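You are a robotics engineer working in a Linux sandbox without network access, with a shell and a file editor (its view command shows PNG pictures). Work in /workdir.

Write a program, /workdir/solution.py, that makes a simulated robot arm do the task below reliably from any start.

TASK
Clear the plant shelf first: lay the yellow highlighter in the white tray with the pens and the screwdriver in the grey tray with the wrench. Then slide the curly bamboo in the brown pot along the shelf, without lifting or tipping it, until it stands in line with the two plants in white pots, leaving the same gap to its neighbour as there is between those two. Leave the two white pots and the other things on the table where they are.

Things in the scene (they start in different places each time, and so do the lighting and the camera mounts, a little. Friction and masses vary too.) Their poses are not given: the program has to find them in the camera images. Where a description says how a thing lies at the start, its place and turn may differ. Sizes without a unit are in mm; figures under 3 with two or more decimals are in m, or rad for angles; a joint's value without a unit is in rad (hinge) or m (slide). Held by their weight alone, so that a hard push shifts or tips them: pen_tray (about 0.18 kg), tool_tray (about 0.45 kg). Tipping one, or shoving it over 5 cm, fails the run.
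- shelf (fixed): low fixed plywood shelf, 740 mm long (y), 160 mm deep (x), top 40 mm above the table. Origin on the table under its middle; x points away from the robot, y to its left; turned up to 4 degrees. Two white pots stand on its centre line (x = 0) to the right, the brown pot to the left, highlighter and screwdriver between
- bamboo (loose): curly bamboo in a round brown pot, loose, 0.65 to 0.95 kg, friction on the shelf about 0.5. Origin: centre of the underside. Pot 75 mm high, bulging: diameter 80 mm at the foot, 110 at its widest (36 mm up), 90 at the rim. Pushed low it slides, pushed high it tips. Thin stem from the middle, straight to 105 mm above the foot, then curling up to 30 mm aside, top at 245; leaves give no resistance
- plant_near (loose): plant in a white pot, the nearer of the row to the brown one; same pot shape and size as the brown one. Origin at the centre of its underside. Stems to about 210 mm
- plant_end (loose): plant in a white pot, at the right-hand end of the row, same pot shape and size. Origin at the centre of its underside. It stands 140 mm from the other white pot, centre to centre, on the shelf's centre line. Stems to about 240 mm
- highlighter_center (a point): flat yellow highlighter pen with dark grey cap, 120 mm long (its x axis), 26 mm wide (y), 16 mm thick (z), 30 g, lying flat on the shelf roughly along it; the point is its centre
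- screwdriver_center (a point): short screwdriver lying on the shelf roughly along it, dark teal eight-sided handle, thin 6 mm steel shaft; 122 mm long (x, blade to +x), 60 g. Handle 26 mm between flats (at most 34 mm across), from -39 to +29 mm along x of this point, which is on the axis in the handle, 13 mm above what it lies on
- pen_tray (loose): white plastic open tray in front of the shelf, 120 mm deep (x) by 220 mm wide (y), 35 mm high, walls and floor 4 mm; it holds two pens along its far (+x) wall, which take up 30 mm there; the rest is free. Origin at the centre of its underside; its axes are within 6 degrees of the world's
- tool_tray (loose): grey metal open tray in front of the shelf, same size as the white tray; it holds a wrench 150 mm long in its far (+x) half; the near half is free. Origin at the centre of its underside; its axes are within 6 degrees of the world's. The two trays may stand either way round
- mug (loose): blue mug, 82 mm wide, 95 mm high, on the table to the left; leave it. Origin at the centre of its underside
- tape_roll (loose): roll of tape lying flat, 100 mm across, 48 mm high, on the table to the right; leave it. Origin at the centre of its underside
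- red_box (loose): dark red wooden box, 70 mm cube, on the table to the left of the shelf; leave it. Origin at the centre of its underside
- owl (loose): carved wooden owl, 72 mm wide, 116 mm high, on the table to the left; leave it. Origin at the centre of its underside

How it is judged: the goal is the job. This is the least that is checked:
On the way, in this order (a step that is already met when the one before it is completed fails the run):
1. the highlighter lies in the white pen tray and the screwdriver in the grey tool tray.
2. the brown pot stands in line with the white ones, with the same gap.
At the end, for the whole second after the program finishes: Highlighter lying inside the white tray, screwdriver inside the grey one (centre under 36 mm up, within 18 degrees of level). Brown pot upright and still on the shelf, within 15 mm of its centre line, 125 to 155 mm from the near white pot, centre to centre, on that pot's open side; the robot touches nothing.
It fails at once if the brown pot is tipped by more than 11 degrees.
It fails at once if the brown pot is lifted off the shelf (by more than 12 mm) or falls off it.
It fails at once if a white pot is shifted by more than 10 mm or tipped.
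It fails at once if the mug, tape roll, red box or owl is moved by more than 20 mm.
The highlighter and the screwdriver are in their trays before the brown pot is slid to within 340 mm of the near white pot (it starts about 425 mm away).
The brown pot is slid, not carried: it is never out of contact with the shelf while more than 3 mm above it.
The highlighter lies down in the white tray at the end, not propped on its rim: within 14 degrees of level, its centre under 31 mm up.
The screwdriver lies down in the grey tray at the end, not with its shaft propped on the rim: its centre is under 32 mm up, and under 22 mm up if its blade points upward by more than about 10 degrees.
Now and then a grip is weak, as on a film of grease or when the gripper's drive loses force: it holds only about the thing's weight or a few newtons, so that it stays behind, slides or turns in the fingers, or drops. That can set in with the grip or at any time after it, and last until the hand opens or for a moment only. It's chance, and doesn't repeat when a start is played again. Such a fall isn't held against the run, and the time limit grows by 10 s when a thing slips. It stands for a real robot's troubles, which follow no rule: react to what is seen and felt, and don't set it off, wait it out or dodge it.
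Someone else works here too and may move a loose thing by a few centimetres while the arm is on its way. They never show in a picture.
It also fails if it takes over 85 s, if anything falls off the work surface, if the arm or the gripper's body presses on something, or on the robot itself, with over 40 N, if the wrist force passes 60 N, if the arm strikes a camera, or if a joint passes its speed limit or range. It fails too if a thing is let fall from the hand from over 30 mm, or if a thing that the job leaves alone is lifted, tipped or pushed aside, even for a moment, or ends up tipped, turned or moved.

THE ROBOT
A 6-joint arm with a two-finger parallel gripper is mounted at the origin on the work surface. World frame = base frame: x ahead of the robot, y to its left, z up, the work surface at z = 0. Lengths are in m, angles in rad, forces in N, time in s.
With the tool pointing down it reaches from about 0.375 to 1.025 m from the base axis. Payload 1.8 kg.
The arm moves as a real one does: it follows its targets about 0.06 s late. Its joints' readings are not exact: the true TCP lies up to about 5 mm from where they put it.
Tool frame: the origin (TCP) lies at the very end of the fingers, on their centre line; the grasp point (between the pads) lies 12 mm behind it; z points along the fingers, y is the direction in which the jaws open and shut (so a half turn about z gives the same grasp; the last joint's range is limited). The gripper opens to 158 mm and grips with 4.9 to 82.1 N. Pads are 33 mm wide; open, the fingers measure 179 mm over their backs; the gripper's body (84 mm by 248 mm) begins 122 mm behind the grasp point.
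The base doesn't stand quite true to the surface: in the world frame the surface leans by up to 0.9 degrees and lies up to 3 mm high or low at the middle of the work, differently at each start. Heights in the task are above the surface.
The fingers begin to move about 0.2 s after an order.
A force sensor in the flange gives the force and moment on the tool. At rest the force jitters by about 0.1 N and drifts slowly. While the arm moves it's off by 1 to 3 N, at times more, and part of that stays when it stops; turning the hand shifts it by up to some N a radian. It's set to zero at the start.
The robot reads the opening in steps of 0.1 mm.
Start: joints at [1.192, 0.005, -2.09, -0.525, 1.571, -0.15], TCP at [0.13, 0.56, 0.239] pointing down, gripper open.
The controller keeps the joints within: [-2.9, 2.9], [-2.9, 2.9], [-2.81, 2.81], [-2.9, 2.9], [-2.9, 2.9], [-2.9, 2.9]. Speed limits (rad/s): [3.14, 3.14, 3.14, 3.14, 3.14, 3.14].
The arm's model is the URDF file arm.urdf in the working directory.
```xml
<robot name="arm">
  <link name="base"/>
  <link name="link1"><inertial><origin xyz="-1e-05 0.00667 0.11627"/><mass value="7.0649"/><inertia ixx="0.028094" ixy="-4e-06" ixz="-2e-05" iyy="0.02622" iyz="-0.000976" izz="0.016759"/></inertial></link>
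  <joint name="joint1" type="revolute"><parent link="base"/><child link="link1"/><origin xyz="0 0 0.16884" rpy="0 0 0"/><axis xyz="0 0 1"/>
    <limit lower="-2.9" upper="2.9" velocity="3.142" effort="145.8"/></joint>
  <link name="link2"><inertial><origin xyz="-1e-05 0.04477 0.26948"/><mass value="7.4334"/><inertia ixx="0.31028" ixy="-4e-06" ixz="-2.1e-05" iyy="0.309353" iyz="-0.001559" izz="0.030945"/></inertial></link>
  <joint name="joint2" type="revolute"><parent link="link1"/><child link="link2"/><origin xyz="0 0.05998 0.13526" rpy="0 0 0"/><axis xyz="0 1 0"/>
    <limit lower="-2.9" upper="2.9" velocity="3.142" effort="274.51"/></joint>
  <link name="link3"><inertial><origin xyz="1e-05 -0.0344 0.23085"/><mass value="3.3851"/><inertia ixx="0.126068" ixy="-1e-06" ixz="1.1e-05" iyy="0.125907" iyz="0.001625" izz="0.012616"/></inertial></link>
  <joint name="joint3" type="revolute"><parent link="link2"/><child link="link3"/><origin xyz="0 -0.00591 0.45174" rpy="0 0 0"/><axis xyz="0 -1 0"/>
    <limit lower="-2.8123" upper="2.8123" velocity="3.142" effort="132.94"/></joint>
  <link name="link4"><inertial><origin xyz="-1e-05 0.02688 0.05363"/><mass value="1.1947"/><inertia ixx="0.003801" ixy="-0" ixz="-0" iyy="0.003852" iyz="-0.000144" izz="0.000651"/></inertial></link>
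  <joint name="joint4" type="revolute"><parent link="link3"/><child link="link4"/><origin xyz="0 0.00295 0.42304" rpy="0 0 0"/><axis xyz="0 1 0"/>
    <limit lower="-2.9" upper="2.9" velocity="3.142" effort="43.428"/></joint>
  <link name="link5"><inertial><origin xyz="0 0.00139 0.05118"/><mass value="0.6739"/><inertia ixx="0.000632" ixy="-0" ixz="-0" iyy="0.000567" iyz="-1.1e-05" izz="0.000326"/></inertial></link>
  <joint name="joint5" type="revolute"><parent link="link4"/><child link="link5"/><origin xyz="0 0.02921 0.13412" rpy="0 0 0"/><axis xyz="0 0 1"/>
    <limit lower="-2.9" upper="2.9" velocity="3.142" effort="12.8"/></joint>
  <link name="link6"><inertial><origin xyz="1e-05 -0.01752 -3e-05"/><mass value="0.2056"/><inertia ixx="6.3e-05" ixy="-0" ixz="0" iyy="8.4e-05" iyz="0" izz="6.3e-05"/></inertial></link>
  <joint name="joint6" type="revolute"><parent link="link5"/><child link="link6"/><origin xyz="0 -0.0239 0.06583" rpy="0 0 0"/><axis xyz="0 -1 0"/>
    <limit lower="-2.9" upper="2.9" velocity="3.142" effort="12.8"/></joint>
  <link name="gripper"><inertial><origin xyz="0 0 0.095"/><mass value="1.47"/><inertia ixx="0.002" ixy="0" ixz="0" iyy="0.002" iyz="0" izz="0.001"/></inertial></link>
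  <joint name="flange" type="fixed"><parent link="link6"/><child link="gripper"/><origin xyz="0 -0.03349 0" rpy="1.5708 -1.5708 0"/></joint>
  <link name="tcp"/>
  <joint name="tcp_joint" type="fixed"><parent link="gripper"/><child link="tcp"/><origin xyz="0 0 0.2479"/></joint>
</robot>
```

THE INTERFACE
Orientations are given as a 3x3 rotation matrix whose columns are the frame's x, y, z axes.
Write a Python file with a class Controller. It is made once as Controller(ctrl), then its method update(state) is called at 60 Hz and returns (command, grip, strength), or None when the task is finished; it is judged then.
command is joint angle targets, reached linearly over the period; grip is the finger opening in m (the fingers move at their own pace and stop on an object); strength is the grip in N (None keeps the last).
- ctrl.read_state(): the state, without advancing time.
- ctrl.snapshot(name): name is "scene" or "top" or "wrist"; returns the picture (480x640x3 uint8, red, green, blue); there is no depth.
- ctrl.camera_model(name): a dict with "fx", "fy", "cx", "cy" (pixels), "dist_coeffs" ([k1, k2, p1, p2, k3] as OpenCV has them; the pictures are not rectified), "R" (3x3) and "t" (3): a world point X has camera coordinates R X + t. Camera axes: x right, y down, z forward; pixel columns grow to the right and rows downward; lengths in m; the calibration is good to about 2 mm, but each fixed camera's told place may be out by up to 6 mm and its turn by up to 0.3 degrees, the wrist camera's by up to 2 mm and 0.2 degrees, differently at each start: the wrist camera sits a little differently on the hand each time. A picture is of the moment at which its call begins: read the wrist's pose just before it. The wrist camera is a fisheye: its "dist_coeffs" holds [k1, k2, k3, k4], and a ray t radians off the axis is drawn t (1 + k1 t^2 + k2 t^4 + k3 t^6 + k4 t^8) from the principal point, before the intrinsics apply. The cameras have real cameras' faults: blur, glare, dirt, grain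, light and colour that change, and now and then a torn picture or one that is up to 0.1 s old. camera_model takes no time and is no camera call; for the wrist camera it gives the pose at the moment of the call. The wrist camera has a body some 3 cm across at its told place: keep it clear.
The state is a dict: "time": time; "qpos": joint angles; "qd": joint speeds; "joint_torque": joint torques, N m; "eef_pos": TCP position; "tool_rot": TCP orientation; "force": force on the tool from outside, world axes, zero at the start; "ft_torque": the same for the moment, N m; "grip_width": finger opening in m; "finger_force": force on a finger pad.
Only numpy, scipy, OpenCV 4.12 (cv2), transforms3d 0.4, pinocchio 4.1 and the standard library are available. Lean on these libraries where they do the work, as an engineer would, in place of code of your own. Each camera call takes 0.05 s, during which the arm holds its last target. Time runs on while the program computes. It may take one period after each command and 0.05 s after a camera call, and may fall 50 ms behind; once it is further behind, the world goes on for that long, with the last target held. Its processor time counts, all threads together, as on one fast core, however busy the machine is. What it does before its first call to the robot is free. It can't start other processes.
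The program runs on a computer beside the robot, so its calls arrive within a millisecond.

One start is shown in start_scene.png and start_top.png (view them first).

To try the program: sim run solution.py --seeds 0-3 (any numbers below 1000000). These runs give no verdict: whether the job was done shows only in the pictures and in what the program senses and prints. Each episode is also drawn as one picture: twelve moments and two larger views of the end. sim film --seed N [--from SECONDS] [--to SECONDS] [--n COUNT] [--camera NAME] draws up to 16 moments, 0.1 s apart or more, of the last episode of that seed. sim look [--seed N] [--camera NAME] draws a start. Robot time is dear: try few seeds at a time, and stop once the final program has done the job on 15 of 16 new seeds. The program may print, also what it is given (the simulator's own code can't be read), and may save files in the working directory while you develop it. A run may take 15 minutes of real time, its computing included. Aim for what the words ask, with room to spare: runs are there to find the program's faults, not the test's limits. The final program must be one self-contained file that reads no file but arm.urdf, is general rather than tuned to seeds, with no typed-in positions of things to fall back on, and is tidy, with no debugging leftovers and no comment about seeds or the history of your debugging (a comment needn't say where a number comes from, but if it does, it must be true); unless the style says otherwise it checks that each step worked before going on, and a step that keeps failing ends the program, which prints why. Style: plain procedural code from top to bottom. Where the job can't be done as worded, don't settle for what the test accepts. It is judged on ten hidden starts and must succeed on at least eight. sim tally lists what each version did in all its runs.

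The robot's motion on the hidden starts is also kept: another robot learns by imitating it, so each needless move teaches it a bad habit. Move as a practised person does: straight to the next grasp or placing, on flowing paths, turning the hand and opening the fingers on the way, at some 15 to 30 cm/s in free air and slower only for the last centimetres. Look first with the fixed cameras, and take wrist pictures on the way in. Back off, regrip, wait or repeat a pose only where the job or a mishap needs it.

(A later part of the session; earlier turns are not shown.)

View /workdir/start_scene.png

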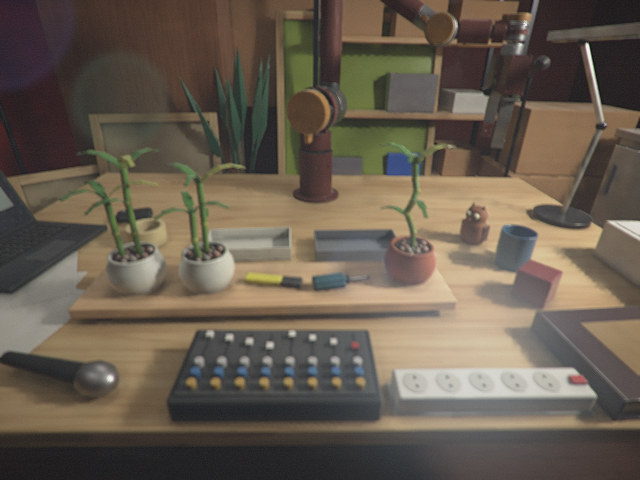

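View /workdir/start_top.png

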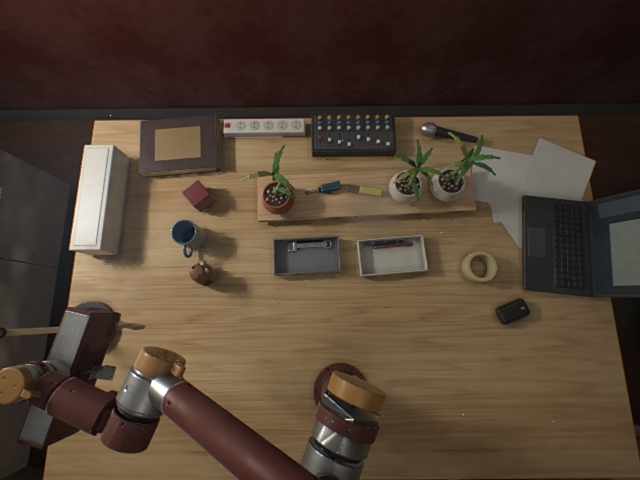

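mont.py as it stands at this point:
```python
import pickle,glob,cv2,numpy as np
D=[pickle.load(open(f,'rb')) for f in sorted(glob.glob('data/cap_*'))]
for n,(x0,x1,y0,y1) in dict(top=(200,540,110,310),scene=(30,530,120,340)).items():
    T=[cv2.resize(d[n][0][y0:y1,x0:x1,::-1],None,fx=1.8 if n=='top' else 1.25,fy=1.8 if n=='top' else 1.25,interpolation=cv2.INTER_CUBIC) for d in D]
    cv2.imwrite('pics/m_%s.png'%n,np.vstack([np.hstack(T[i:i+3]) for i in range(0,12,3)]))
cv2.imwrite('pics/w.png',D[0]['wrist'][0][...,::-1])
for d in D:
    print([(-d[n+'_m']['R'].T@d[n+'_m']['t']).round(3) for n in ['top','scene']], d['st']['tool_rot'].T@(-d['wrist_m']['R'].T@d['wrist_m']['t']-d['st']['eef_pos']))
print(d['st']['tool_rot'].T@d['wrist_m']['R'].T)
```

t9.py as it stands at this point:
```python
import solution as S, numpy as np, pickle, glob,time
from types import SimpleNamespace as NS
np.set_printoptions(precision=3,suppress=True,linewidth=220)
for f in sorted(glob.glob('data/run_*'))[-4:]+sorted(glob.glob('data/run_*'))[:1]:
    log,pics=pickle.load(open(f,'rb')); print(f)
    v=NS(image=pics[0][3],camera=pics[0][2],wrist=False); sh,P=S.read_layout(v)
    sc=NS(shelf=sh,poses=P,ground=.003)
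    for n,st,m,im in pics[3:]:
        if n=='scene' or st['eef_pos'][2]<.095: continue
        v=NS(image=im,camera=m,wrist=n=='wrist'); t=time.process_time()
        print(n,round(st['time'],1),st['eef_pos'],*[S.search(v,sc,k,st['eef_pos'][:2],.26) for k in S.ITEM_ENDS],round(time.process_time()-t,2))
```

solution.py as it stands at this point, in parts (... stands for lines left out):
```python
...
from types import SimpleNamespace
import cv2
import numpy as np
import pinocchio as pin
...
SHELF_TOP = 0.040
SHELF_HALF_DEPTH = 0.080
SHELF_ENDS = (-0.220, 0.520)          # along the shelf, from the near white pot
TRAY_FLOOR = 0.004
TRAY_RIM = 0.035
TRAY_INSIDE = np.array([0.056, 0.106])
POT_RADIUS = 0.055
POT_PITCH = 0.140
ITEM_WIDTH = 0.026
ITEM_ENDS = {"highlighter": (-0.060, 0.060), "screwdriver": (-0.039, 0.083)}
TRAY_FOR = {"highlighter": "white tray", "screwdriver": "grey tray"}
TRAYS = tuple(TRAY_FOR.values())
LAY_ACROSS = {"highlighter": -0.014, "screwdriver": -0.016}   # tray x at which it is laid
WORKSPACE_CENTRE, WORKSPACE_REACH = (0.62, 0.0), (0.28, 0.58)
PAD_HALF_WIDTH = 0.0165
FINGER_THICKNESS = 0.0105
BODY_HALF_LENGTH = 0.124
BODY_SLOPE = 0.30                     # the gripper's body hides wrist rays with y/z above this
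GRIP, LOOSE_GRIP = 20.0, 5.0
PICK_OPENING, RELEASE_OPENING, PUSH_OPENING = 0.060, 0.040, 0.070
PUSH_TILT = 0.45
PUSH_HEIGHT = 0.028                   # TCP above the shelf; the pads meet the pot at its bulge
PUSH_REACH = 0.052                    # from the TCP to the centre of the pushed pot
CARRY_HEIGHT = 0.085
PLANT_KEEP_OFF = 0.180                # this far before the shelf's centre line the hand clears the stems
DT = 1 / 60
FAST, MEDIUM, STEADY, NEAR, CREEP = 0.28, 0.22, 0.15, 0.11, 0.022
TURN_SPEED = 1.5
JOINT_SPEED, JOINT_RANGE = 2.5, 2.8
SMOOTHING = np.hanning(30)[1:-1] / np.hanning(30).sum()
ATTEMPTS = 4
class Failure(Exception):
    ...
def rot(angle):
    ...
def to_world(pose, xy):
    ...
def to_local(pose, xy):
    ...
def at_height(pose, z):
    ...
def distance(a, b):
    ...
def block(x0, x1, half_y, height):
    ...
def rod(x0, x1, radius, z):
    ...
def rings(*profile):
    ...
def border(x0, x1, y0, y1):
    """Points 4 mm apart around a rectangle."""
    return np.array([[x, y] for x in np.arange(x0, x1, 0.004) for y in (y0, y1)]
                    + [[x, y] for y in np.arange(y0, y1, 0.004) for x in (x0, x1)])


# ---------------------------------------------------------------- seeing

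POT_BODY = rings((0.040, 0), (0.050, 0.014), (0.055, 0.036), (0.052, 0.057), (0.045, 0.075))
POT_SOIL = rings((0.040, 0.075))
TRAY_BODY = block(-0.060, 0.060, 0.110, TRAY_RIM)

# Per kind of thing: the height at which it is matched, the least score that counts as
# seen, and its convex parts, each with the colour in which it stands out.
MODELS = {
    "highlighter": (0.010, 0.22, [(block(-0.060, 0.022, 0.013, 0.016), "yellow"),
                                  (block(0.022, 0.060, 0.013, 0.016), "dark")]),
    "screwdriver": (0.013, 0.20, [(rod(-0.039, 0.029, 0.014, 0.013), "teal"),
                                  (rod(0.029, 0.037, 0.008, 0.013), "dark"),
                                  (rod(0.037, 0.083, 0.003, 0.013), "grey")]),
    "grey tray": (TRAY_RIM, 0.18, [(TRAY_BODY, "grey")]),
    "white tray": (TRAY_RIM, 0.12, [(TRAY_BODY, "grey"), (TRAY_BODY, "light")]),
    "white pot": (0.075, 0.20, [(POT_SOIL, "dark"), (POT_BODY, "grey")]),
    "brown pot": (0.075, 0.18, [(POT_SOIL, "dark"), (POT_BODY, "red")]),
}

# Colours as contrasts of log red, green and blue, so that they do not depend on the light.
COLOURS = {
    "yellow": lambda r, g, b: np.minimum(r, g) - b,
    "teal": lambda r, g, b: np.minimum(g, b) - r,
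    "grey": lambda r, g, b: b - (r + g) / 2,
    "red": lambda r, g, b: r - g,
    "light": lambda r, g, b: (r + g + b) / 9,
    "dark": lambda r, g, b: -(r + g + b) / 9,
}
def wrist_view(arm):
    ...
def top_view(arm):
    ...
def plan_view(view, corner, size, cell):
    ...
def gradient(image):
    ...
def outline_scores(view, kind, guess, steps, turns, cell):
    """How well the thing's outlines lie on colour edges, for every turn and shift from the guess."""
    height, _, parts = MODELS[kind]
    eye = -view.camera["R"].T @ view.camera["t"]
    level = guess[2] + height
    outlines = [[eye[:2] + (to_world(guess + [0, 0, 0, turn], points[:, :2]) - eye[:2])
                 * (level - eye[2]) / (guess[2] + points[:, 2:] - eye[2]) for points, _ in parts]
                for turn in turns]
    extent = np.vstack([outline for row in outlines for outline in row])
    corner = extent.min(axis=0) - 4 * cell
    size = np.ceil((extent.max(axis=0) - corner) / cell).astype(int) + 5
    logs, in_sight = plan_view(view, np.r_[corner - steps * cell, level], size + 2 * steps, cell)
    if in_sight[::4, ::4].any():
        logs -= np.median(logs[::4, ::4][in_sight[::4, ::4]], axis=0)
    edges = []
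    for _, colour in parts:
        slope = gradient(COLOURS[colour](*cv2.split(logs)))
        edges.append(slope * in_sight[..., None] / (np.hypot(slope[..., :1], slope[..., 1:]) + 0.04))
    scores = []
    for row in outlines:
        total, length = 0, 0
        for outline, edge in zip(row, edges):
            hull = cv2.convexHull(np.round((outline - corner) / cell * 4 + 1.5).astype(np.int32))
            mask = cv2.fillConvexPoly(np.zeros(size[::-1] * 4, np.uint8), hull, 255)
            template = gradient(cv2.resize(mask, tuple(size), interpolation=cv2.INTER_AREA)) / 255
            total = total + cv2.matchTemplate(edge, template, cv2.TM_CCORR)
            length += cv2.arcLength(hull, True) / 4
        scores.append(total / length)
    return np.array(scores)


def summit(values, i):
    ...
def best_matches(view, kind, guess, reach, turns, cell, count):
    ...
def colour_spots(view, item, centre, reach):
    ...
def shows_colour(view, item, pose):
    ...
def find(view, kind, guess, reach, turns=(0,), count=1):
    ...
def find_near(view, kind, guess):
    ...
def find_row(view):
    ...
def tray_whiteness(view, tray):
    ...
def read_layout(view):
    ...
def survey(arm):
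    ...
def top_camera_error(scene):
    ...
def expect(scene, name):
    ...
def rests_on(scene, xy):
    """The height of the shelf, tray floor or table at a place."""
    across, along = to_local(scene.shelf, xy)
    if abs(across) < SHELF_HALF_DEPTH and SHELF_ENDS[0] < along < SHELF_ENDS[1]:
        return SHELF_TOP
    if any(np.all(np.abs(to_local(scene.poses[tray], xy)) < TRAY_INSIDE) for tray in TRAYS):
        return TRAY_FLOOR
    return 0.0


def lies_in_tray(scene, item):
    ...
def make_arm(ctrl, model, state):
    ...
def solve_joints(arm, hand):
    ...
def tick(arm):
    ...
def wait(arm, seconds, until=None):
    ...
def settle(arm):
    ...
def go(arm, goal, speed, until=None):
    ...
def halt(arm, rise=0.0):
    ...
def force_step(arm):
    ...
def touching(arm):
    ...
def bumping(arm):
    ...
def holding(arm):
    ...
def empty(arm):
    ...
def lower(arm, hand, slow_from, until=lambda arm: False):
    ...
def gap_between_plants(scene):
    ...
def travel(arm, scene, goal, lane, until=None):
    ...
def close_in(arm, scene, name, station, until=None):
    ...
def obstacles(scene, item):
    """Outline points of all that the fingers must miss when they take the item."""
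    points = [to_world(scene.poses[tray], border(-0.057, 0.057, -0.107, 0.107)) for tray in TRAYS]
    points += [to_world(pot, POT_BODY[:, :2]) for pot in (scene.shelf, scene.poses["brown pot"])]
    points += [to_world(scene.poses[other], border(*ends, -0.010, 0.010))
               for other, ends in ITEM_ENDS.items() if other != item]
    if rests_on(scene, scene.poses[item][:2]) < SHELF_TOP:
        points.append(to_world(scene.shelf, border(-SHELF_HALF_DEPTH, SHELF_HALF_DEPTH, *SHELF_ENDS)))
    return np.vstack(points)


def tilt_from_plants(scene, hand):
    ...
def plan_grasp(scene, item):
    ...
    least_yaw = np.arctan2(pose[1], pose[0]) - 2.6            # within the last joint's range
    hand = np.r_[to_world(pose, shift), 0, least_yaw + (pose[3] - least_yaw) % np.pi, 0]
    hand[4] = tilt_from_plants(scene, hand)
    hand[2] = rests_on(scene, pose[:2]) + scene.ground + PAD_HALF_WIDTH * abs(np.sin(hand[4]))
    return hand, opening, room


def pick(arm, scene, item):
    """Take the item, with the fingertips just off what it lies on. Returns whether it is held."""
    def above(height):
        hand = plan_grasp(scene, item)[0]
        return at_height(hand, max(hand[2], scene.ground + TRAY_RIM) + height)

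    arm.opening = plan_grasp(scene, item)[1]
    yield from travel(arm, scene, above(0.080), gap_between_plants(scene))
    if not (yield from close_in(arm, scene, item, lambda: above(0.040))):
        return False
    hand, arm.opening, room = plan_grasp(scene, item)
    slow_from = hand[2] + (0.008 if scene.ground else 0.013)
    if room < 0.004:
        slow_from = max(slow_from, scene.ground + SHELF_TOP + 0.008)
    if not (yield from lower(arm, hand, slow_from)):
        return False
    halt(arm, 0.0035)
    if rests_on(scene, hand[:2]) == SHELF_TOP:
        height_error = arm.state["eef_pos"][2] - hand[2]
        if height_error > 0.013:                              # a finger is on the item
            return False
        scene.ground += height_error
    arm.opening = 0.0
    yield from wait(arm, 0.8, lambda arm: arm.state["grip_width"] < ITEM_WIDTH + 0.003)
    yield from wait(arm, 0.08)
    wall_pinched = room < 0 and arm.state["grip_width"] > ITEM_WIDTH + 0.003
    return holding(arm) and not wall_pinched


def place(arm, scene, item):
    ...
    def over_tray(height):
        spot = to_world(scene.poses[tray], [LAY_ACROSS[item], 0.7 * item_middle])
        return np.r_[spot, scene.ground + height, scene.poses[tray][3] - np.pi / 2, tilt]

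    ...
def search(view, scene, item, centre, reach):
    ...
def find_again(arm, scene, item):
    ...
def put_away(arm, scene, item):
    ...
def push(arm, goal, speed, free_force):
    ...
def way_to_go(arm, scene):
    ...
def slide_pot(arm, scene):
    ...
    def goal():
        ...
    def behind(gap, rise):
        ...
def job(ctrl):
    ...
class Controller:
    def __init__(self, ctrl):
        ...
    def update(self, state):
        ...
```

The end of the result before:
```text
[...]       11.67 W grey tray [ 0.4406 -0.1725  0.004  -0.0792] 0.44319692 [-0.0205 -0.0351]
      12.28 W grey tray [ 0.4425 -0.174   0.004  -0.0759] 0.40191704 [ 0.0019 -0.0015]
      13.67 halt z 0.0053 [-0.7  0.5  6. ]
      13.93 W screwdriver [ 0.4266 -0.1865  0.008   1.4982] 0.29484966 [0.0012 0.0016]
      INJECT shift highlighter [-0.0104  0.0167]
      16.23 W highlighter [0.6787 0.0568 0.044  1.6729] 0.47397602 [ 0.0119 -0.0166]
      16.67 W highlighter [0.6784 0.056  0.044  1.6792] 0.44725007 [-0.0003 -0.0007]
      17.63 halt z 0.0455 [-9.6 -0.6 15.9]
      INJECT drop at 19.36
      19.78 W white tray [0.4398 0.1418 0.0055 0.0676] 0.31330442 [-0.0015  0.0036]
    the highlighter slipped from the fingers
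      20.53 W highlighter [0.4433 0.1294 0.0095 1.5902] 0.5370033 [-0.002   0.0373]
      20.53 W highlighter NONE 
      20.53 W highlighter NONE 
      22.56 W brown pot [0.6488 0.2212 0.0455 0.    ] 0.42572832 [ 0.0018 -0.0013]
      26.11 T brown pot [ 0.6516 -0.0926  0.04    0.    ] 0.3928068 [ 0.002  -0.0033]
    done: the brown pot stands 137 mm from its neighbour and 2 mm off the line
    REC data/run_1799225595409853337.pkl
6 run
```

```bash
cd /workdir; cat > sel.py <<'E'
import pickle,sys,cv2,numpy as np
T=[]
for a in sys.argv[1:]:
    f,ts=a.split(':'); log,pics=pickle.load(open('data/run_%s.pkl'%f,'rb'))
    for t in ts.split(','):
        n,st,m,im=min([p for p in pics if p[0]=='wrist'],key=lambda p:abs(p[1]['time']-float(t)))
        c=cv2.resize(im[110:330,200:440,::-1],None,fx=2,fy=2,interpolation=cv2.INTER_CUBIC); cv2.putText(c,'%s %.2f'%(f[-4:],st['time']),(5,430),0,.6,(255,255,255),2); T.append(c)
while len(T)%4: T.append(T[0]*0)
cv2.imwrite('pics/w.png',np.vstack([np.hstack(T[i:i+4]) for i in range(0,len(T),4)]))
E
python sel.py 1799225560306760799:7.2,8.3,12.4,13 1799225563375606894:20.3,21.4 1799225576501036582:7.9,13.1,17.5,19.3,26.1,27.1
```

View /workdir/pics/w.png

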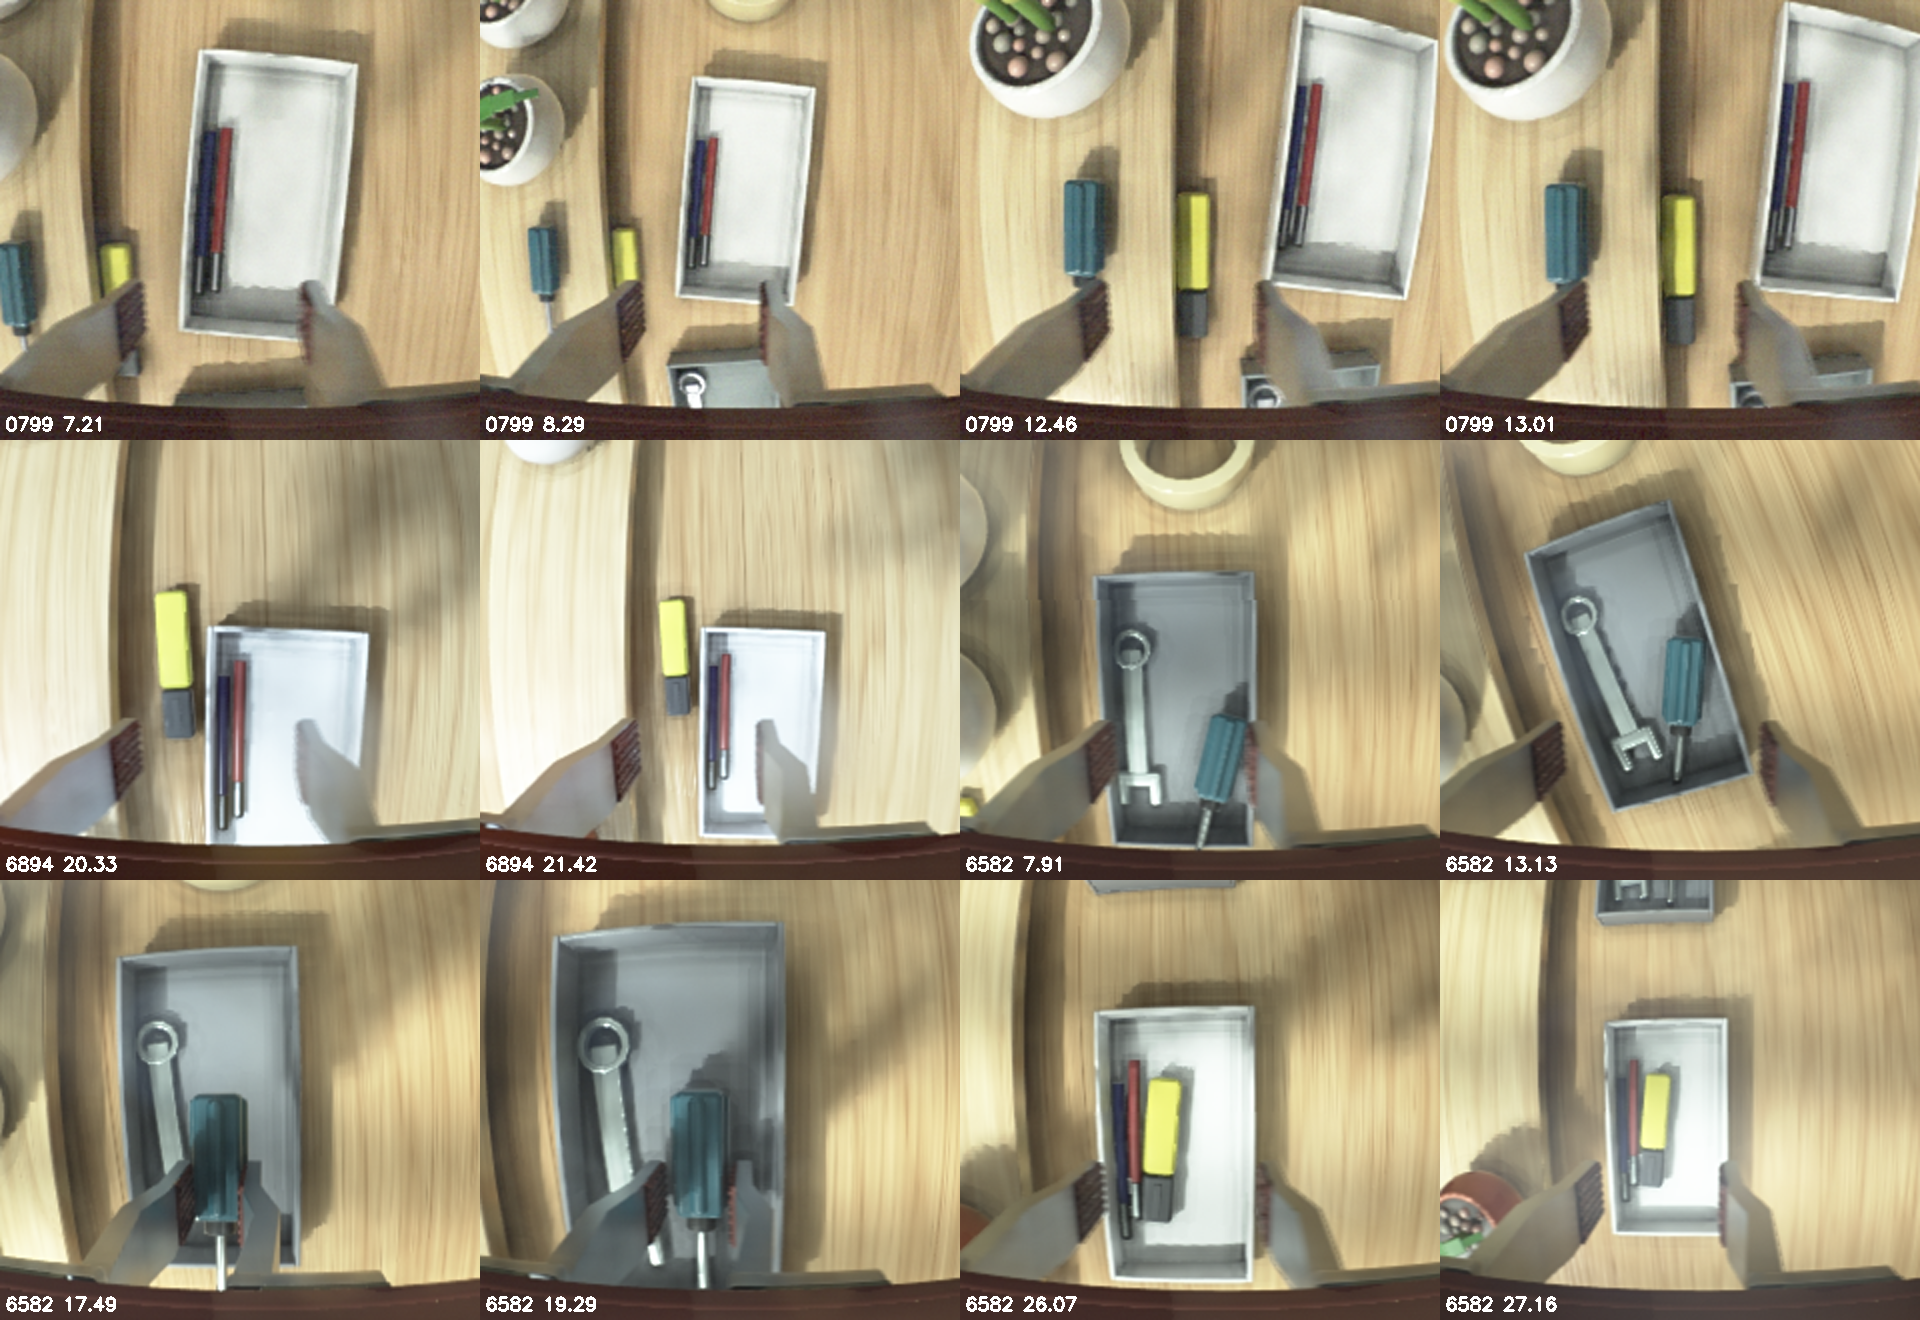

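```bash
cd /workdir; python - <<'E'
s=open('solution.py').read()
def rep(a,b):
    global s
    assert s.count(a)==1,a
    s=s.replace(a,b)
rep('''(rod(0.037, 0.083, 0.003, 0.013), "grey")]),''','''(rod(0.037, 0.083, 0.003, 0.013), "steel")]),''')
rep('''    "light": lambda''','''    "steel": lambda r, g, b: b / 2,                           # mirrors its surroundings: lighter or darker
    "light": lambda''')
rep('''        for outline, edge in zip(row, edges):''','''        for outline, edge, (_, colour) in zip(row, edges, parts):''')
rep('''            total = total + cv2.matchTemplate(edge, template, cv2.TM_CCORR)
''','''            fit = cv2.matchTemplate(edge, template, cv2.TM_CCORR)
            total = total + (np.abs(fit) if colour == "steel" else fit)
''')
rep('0.7 * item_middle','0.3 * item_middle')
open('solution.py','w').write(s)
E
cat > t11.py <<'E'
import solution as S, numpy as np, pickle, glob,time,cv2
from types import SimpleNamespace as NS
np.set_printoptions(precision=2,suppress=True,linewidth=220)
B=S.MODELS['screwdriver']; H,C,Sh=[p for p,c in B[2]]
V=dict(old=[(H,'teal'),(C,'dark'),(Sh,'grey')],steel=[(H,'teal'),(C,'dark'),(Sh,'steel')],both=[(H,'teal'),(C,'dark'),(Sh,'steel'),(Sh,'grey')],cc=[(H,'teal'),(C,'dark'),(C,'dark'),(Sh,'steel')])
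def load(f): return pickle.load(open(f,'rb'))
cases=[]
fs=sorted(glob.glob('data/run_*'))
for f in fs[:11]:
    log,pics=load(f); v=NS(image=pics[0][3],camera=pics[0][2],wrist=False); sh,P=S.read_layout(v)
    p=P['screwdriver'].copy(); p[3]%=np.pi; cases.append(('top',v,p))
    got=False
    for n,st,m,im in pics:
        e=st['eef_pos']; v=NS(image=im,camera=m,wrist=True)
        if n=='wrist' and S.distance(e,p)<.04 and e[2]>.07: cases.append(('shelf',v,p))
        if n=='wrist' and S.distance(e,P['grey tray'])<.05 and e[2]<.02 and st['grip_width']>.03: cases.append(('tray',v,np.r_[e[:2],e[2]-.003,1.57+P['grey tray'][3]]))
log,pics=load('data/run_1799225576501036582.pkl')
for t,g in [(7.9,[.403,-.145,.009,1.23]),(8.7,[.405,-.147,.009,1.23]),(13.1,[.408,-.153,.009,1.15]),(19.3,[.42,-.169,.009,1.53])]:
    n,st,m,im=min([p for p in pics if p[0]=='wrist'],key=lambda p:abs(p[1]['time']-t)); cases.append(('hard',NS(image=im,camera=m,wrist=True),np.array(g)))
for name,parts in V.items():
    S.MODELS['screwdriver']=(B[0],0,parts); print(name)
    for k in ('top','shelf','tray','hard'):
        r=np.array([[S.find(v,'screwdriver',g+[0,0,0,a],.02)[0][1] for a in (0,np.pi)] for kk,v,g in cases if kk==k]); print('  ',k,'min',r[:,0].min().round(2),'margins',np.sort(r[:,0]-r[:,1])[:9])
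S.MODELS['screwdriver']=B
for off in (0,.15,.25,.4):
    S.COLOURS['yellow']=lambda r,g,b: np.minimum(r+off,g)-b
    o=[]
    for f,t,g in [('1799225563375606894',20.3,[.45,.134,.005,1.64]),('1799225563375606894',21.4,[.45,.134,.005,1.64]),('1799225576501036582',26.1,[.451,.1476,.01,1.42]),('1799224686485052553',3.98,[.635,-.1,.044,1.56]),('1799225560306760799',12.4,[.542,-.065,.008,1.6])]:
        log,pics=load('data/run_%s.pkl'%f); n,st,m,im=min([p for p in pics if p[0]=='wrist'],key=lambda p:abs(p[1]['time']-t)); v=NS(image=im,camera=m,wrist=True)
        p,s=S.find(v,'highlighter',np.array(g),.01)[0]; o.append((round(float(s),2),S.shows_colour(v,'highlighter',p)))
    print(off,o)
E
python t11.py
```

```text
old
   top min 0.31 margins [0.05 0.08 0.09 0.11 0.11 0.12 0.12 0.12 0.13]
   shelf min 0.04 margins [-0.07 -0.06 -0.01 -0.    0.01  0.01  0.02  0.1   0.11]
   tray min 0.26 margins [-0.03 -0.01 -0.01 -0.01 -0.01 -0.    0.    0.01  0.01]
   hard min 0.31 margins [-0.07 -0.05 -0.03 -0.02]
steel
   top min 0.31 margins [0.03 0.04 0.07 0.08 0.08 0.09 0.09 0.1  0.11]
   shelf min 0.05 margins [-0.07 -0.06 -0.02 -0.01  0.01  0.01  0.02  0.02  0.07]
   tray min 0.3 margins [0.01 0.01 0.02 0.03 0.03 0.04 0.04 0.04 0.05]
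   hard min 0.41 margins [0.04 0.1  0.11 0.13]
both
   top min 0.27 margins [0.03 0.06 0.07 0.1  0.11 0.11 0.11 0.12 0.13]
   shelf min 0.03 margins [-0.13 -0.07 -0.04 -0.02 -0.02 -0.02  0.01  0.12  0.14]
   tray min 0.23 margins [-0.    0.    0.01  0.01  0.01  0.01  0.02  0.02  0.03]
   hard min 0.31 margins [0.01 0.04 0.04 0.06]
cc
   top min 0.32 margins [0.05 0.06 0.1  0.1  0.11 0.12 0.12 0.12 0.12]
   shelf min 0.04 margins [-0.09 -0.07 -0.04 -0.02 -0.   -0.    0.02  0.05  0.07]
   tray min 0.29 margins [0.   0.01 0.02 0.02 0.04 0.04 0.04 0.06 0.06]
   hard min 0.37 margins [0.01 0.08 0.1  0.13]
0 [(0.44, False), (0.4, False), (0.6, False), (0.43, True), (0.51, True)]
0.15 [(0.47, True), (0.45, True), (0.6, True), (0.44, True), (0.53, True)]
0.25 [(0.47, True), (0.45, True), (0.6, True), (0.44, True), (0.53, True)]
0.4 [(0.47, True), (0.45, True), (0.6, True), (0.44, True), (0.53, True)]
```

```bash
cd /workdir; python - <<'E'
s=open('solution.py').read()
def rep(a,b):
    global s
    assert s.count(a)==1,a
    s=s.replace(a,b)
rep('np.minimum(r, g) - b,','np.minimum(r + 0.15, g) - b,')
rep('''    if rests_on(scene, scene.poses[item][:2]) < SHELF_TOP:
        points.append(to_world(scene.shelf, border(-SHELF_HALF_DEPTH, SHELF_HALF_DEPTH, *SHELF_ENDS)))
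''','''    if rests_on(scene, scene.poses[item][:2]) < SHELF_TOP:
        edge = border(-SHELF_HALF_DEPTH, SHELF_HALF_DEPTH, *SHELF_ENDS)
        points.append(to_world(scene.shelf, edge) + top_camera_error(scene))
''')
rep('across, along = to_local(scene.shelf, xy)\n','across, along = to_local(scene.shelf, xy - top_camera_error(scene))\n')
rep('''def pick(arm, scene, item):''','''def way_clear(scene, item):
    """The sideways shift that frees an item lying close along a wall, or None if there is none."""
    points = to_local(scene.poses[item], obstacles(scene, item))
    aside = points[np.abs(points[:, 0]) < PAD_HALF_WIDTH, 1]
    for side in (1, -1):
        if not np.any((side * aside > -0.004) & (side * aside < 0.055)):
            return rot(scene.poses[item][3]) @ [0, side * 0.022]
    return None


def drag_clear(arm, scene, item, shift):
    """Put the closed fingertips on the item, draw it sideways, and rise again."""
    on_top = np.r_[scene.poses[item][:2] + 0.15 * shift, scene.ground + 0.016, arm.lead[3:]]
    on_top[2] += rests_on(scene, scene.poses[item][:2])
    start_height = arm.lead[2]
    arm.opening = 0.0
    yield from go(arm, at_height(on_top, start_height), NEAR)
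    if (yield from lower(arm, on_top, on_top[2] + 0.024)):
        halt(arm, -0.0007)
        if (yield from go(arm, arm.lead + np.r_[shift, 0, 0, 0], 0.05, bumping)):
            halt(arm)
        yield from wait(arm, 0.25)
        scene.poses[item] = scene.poses[item] + np.r_[shift, 0, 0]
    yield from go(arm, at_height(arm.lead, start_height), NEAR)
    arm.opening = PICK_OPENING
    yield from settle(arm)


def pick(arm, scene, item):''')
rep('''    hand, arm.opening, room = plan_grasp(scene, item)
''','''    shift = way_clear(scene, item) if plan_grasp(scene, item)[2] < 0.004 else None
    if shift is not None:
        yield from drag_clear(arm, scene, item, shift)
        if not (yield from close_in(arm, scene, item, lambda: above(0.040))):
            return False
    hand, arm.opening, room = plan_grasp(scene, item)
''')
open('solution.py','w').write(s)
E
cat > t12.py <<'E'
import solution as S, numpy as np, pickle, glob
from types import SimpleNamespace as NS
np.set_printoptions(precision=3,suppress=True,linewidth=220)
for f in sorted(glob.glob('data/run_*'))[:11]:
    log,pics=pickle.load(open(f,'rb')); v=NS(image=pics[0][3],camera=pics[0][2],wrist=False); sh,P=S.read_layout(v); p=P['screwdriver']
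    print([(round(st['time'],1),[round(float(s),2) for _,s in S.find(NS(image=im,camera=m,wrist=True),'screwdriver',p,.02)]) for n,st,m,im in pics if n=='wrist' and S.distance(st['eef_pos'],p)<.04 and st['eef_pos'][2]>.07], 'end',round(log[-1][0]['time'],1))
print(sum(S.read_layout(NS(image=d['top'][0],camera=d['top_m'],wrist=False)) is not None for d in (pickle.load(open(f,'rb')) for f in glob.glob('data/cap_*'))),'of 12 layouts')
E
python t12.py; cat solution.py rec_tail.py fault_tail.py > recf.py; sim run recf.py --seeds 14-16 | grep -v -e drawn -e NONE
```

```text
[(10.6, [0.48]), (10.9, [0.46]), (21.9, []), (24.7, []), (24.9, [])] end 24.7
[(3.9, [0.48]), (22.7, [])] end 22.6
[(11.8, [0.27])] end 23.7
[(3.7, [0.44]), (4.0, [0.47])] end 23.4
[(10.8, [0.42]), (11.1, [0.46])] end 23.4
[(3.6, [0.5]), (21.8, [])] end 21.7
[(3.7, [0.48]), (22.1, [])] end 22.0
[(10.3, [0.51])] end 21.2
[(10.4, [0.51]), (21.4, [])] end 21.3
[(3.5, [0.53])] end 22.4
[(10.3, [0.41])] end 21.3
12 of 12 layouts
seed 14: ran (35.5 s, 0.8 s of it while the program computed)
  peaks (forces smoothed over 0.04 s; joint_speed as a share of its limit): {'wrist_N': 14.16, 'joint_speed': 0.32}
  printed:
      3.70 W highlighter [0.6268 0.0543 0.04   1.5138] 0.5077946 [ 0.0055 -0.0016]
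      4.77 halt z 0.0442 [-11.1   0.9  18.1]
      INJECT drop at 6.10
    the highlighter slipped from the fingers
      7.18 W highlighter [ 0.5389 -0.1019  0.0082 -1.4882] 0.24796833 [0.0006 0.0045]
      8.22 W highlighter [ 0.7036 -0.2491  0.0442  2.9752] 0.23592226 [ 0.0233 -0.0086]
      8.22 W highlighter [ 0.5394 -0.0879  0.0082  1.5742] 0.2982424 [-0.0029  0.0236]
      8.22 W highlighter [ 0.5396 -0.0875  0.0082  1.5755] 0.2918314 [ 0.0363 -0.033 ]
      9.40 W highlighter [ 0.5389 -0.067   0.0082  1.6041] 0.405162 [-0.0004  0.0209]
      9.83 W highlighter [ 0.5379 -0.0657  0.0082  1.6245] 0.40673435 [-0.001   0.0013]
      10.85 halt z 0.0437 [-13.9   4.   22.3]
    missed the highlighter
      12.08 W highlighter [ 0.5401 -0.0672  0.0082  1.6503] 0.4179053 [-0.0019  0.0323]
      12.59 W highlighter [ 0.5399 -0.0671  0.0082  1.6553] 0.43366727 [-0.0002  0.    ]
      14.47 halt z 0.0195 [-5.8  1.9 11.3]
      16.19 W highlighter [ 0.5169 -0.0661  0.0082  1.6805] 0.47019035 [-0.0011  0.0029]
      17.61 halt z 0.0034 [-4.5  0.6  6.7]
      19.51 W white tray [ 0.4182 -0.1642  0.0042 -0.0677] 0.3852243 [-0.0008 -0.0025]
      20.76 halt z 0.0083 [-2.8  2.   9.8]
      21.02 W highlighter [ 0.4034 -0.1611  0.0082  1.4992] 0.45682162 [-0.0009  0.0021]
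      INJECT shift screwdriver [0.0106 0.0167]
      22.91 W screwdriver [ 0.6184 -0.0906  0.0442  1.5599] 0.49625114 [-0.0105 -0.0166]
      23.34 W screwdriver [ 0.6191 -0.0903  0.0442  1.5751] 0.5097379 [0.0007 0.0003]
      24.36 halt z 0.0455 [-4.9  0.5  9.1]
      INJECT drop at 26.14
      26.56 W grey tray [0.4274 0.1247 0.0046 0.0962] 0.41928595 [-0.0012  0.0018]
    the screwdriver slipped from the fingers
      27.31 W screwdriver [0.3909 0.1212 0.0086 1.5077] 0.47310314 [-0.0014  0.0215]
      27.31 W screwdriver [ 0.3402  0.1711  0.0086 -1.5104] 0.24548218 [ 0.0019 -0.0185]
      29.62 W brown pot [0.6261 0.2085 0.0446 0.    ] 0.49899462 [-0.0025  0.0018]
      33.02 T brown pot [ 0.6329 -0.0839  0.04    0.    ] 0.39083248 [ 0.0024 -0.0003]
    done: the brown pot stands 140 mm from its neighbour and 2 mm off the line
    REC data/run_1799226313924803008.pkl
seed 15: ran (34.58 s, 0.53 s of it while the program computed)
  peaks (forces smoothed over 0.04 s; joint_speed as a share of its limit): {'wrist_N': 14.55, 'joint_speed': 0.35}
  printed:
      INJECT shift screwdriver [-0.0076  0.0171]
      3.48 W screwdriver [0.5727 0.1612 0.04   1.777 ] 0.4762192 [ 0.0117 -0.0166]
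      3.91 W screwdriver [0.5724 0.1612 0.04   1.7815] 0.47557783 [-0.0003  0.    ]
      4.99 halt z 0.0425 [-5.2 -1.2  9. ]
      INJECT drop at 6.06
    the screwdriver slipped from the fingers
      7.16 W screwdriver [ 0.5402  0.0843  0.0425 -1.383 ] 0.24407816 [-0.0364  0.0439]
      7.16 W screwdriver [ 0.5384  0.0912  0.0425 -1.3598] 0.24189991 [ 0.0307 -0.0451]
      7.16 W screwdriver [0.4351 0.0817 0.0065 1.4773] 0.527757 [-0.0005  0.0234]
      7.92 W screwdriver [0.4375 0.0823 0.0065 1.499 ] 0.5340289 [0.0024 0.0006]
      9.39 halt z 0.0003 [-10.5  -0.3  17.4]
      12.31 W grey tray [ 0.384  -0.2531  0.0025 -0.0857] 0.45287985 [ 0.0005 -0.0044]
      13.74 halt z 0.0029 [-0.3  0.6  6.2]
      14.01 W screwdriver [ 0.3687 -0.2578  0.0065  1.49  ] 0.34451553 [0.0012 0.0005]
      16.57 W highlighter [0.5665 0.038  0.0425 1.7994] 0.49547374 [0.0032 0.001 ]
      17.69 halt z 0.0410 [-8.9  0.9 14.7]
      INJECT drop at 18.88
      INJECT shift white tray [-0.0301  0.0178]
    the highlighter slipped from the fingers
      19.98 W highlighter [0.4562 0.137  0.005  1.6733] 0.42986804 [0.0003 0.0425]
      19.98 W highlighter [0.4565 0.1373 0.005  1.6704] 0.43285632 [-0.0415 -0.0351]
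      20.73 W highlighter [0.4566 0.1373 0.005  1.6846] 0.41688147 [ 0.0001 -0.    ]
      22.09 halt z 0.0012 [-7.5 -1.5 15.5]
      INJECT shift white tray [-0.0301  0.0178]
      24.04 W white tray [ 0.3692  0.2201  0.001  -0.0574] 0.34031847 [ 0.0302 -0.0175]
      24.61 W white tray [ 0.3744  0.2195  0.001  -0.1114] 0.29995215 [ 0.0052 -0.0007]
      25.79 halt z 0.0076 [-1.2 -0.6  7.6]
      26.06 W highlighter [0.3635 0.2224 0.005  1.4624] 0.45088935 [0.003  0.0014]
      28.52 W brown pot [0.589  0.3304 0.041  0.    ] 0.5587951 [-0.0034 -0.0006]
      32.09 T brown pot [0.5688 0.0166 0.04   0.    ] 0.3666576 [0.0033 0.0002]
    done: the brown pot stands 140 mm from its neighbour and 3 mm off the line
    REC data/run_1799226310819263327.pkl
seed 16: ran (31.24 s, 0.53 s of it while the program computed)
  peaks (forces smoothed over 0.04 s; joint_speed as a share of its limit): {'wrist_N': 10.14, 'joint_speed': 0.41}
  printed:
      3.62 W screwdriver [0.6356 0.0553 0.04   1.6647] 0.457653 [0.0134 0.0087]
      4.02 W screwdriver [0.6322 0.057  0.04   1.6574] 0.39690903 [-0.0034  0.0017]
      5.02 halt z 0.0453 [-11.4   0.8  18.4]
      INJECT drop at 6.86
    the screwdriver slipped from the fingers
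      7.97 W screwdriver [ 0.4068 -0.1449  0.0093  1.3123] 0.44661987 [0.0005 0.0057]
      7.97 W screwdriver [ 0.3507 -0.1086  0.0093  1.592 ] 0.21242036 [ 0.0014 -0.0181]
      8.77 W screwdriver [ 0.4088 -0.1421  0.0093  1.2642] 0.51358676 [0.002  0.0027]
      9.73 halt z 0.0476 [-2.7  1.4  6.7]
      11.20 W screwdriver [ 0.4131 -0.1509  0.0093  1.2023] 0.45776394 [-0.0167 -0.0021]
      11.62 W screwdriver [ 0.4134 -0.1525  0.0093  1.2251] 0.4616641 [ 0.0004 -0.0016]
      14.20 halt z 0.0102 [-3.3  2.6 10.1]
      15.65 W grey tray [ 0.4377 -0.1867  0.0053 -0.0486] 0.4868871 [-0.0021 -0.0048]
      16.80 halt z 0.0124 [-4.9  4.5 13.3]
      17.07 W screwdriver [ 0.4211 -0.2074  0.0093  1.4785] 0.40713003 [-0.0006 -0.0209]
      19.12 W highlighter [ 0.6364 -0.0666  0.0453  1.6575] 0.483011 [-0.0009 -0.0004]
      20.12 halt z 0.0462 [-4.9  0.7  7.2]
      INJECT drop at 22.08
      22.38 W white tray [ 0.4358  0.1464  0.0062 -0.0324] 0.3772157 [-0.0009  0.0004]
    the highlighter slipped from the fingers
      23.28 W highlighter [0.4372 0.1519 0.0102 1.4921] 0.5266517 [0.0026 0.0384]
      25.32 W brown pot [0.6342 0.2285 0.0462 0.    ] 0.42473063 [-0.0012  0.0019]
      28.71 T brown pot [ 0.6274 -0.073   0.04    0.    ] 0.35872507 [-0.0002  0.0012]
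    done: the brown pot stands 141 mm from its neighbour and 0 mm off the line
    REC data/run_1799226308400818877.pkl
3 run
```

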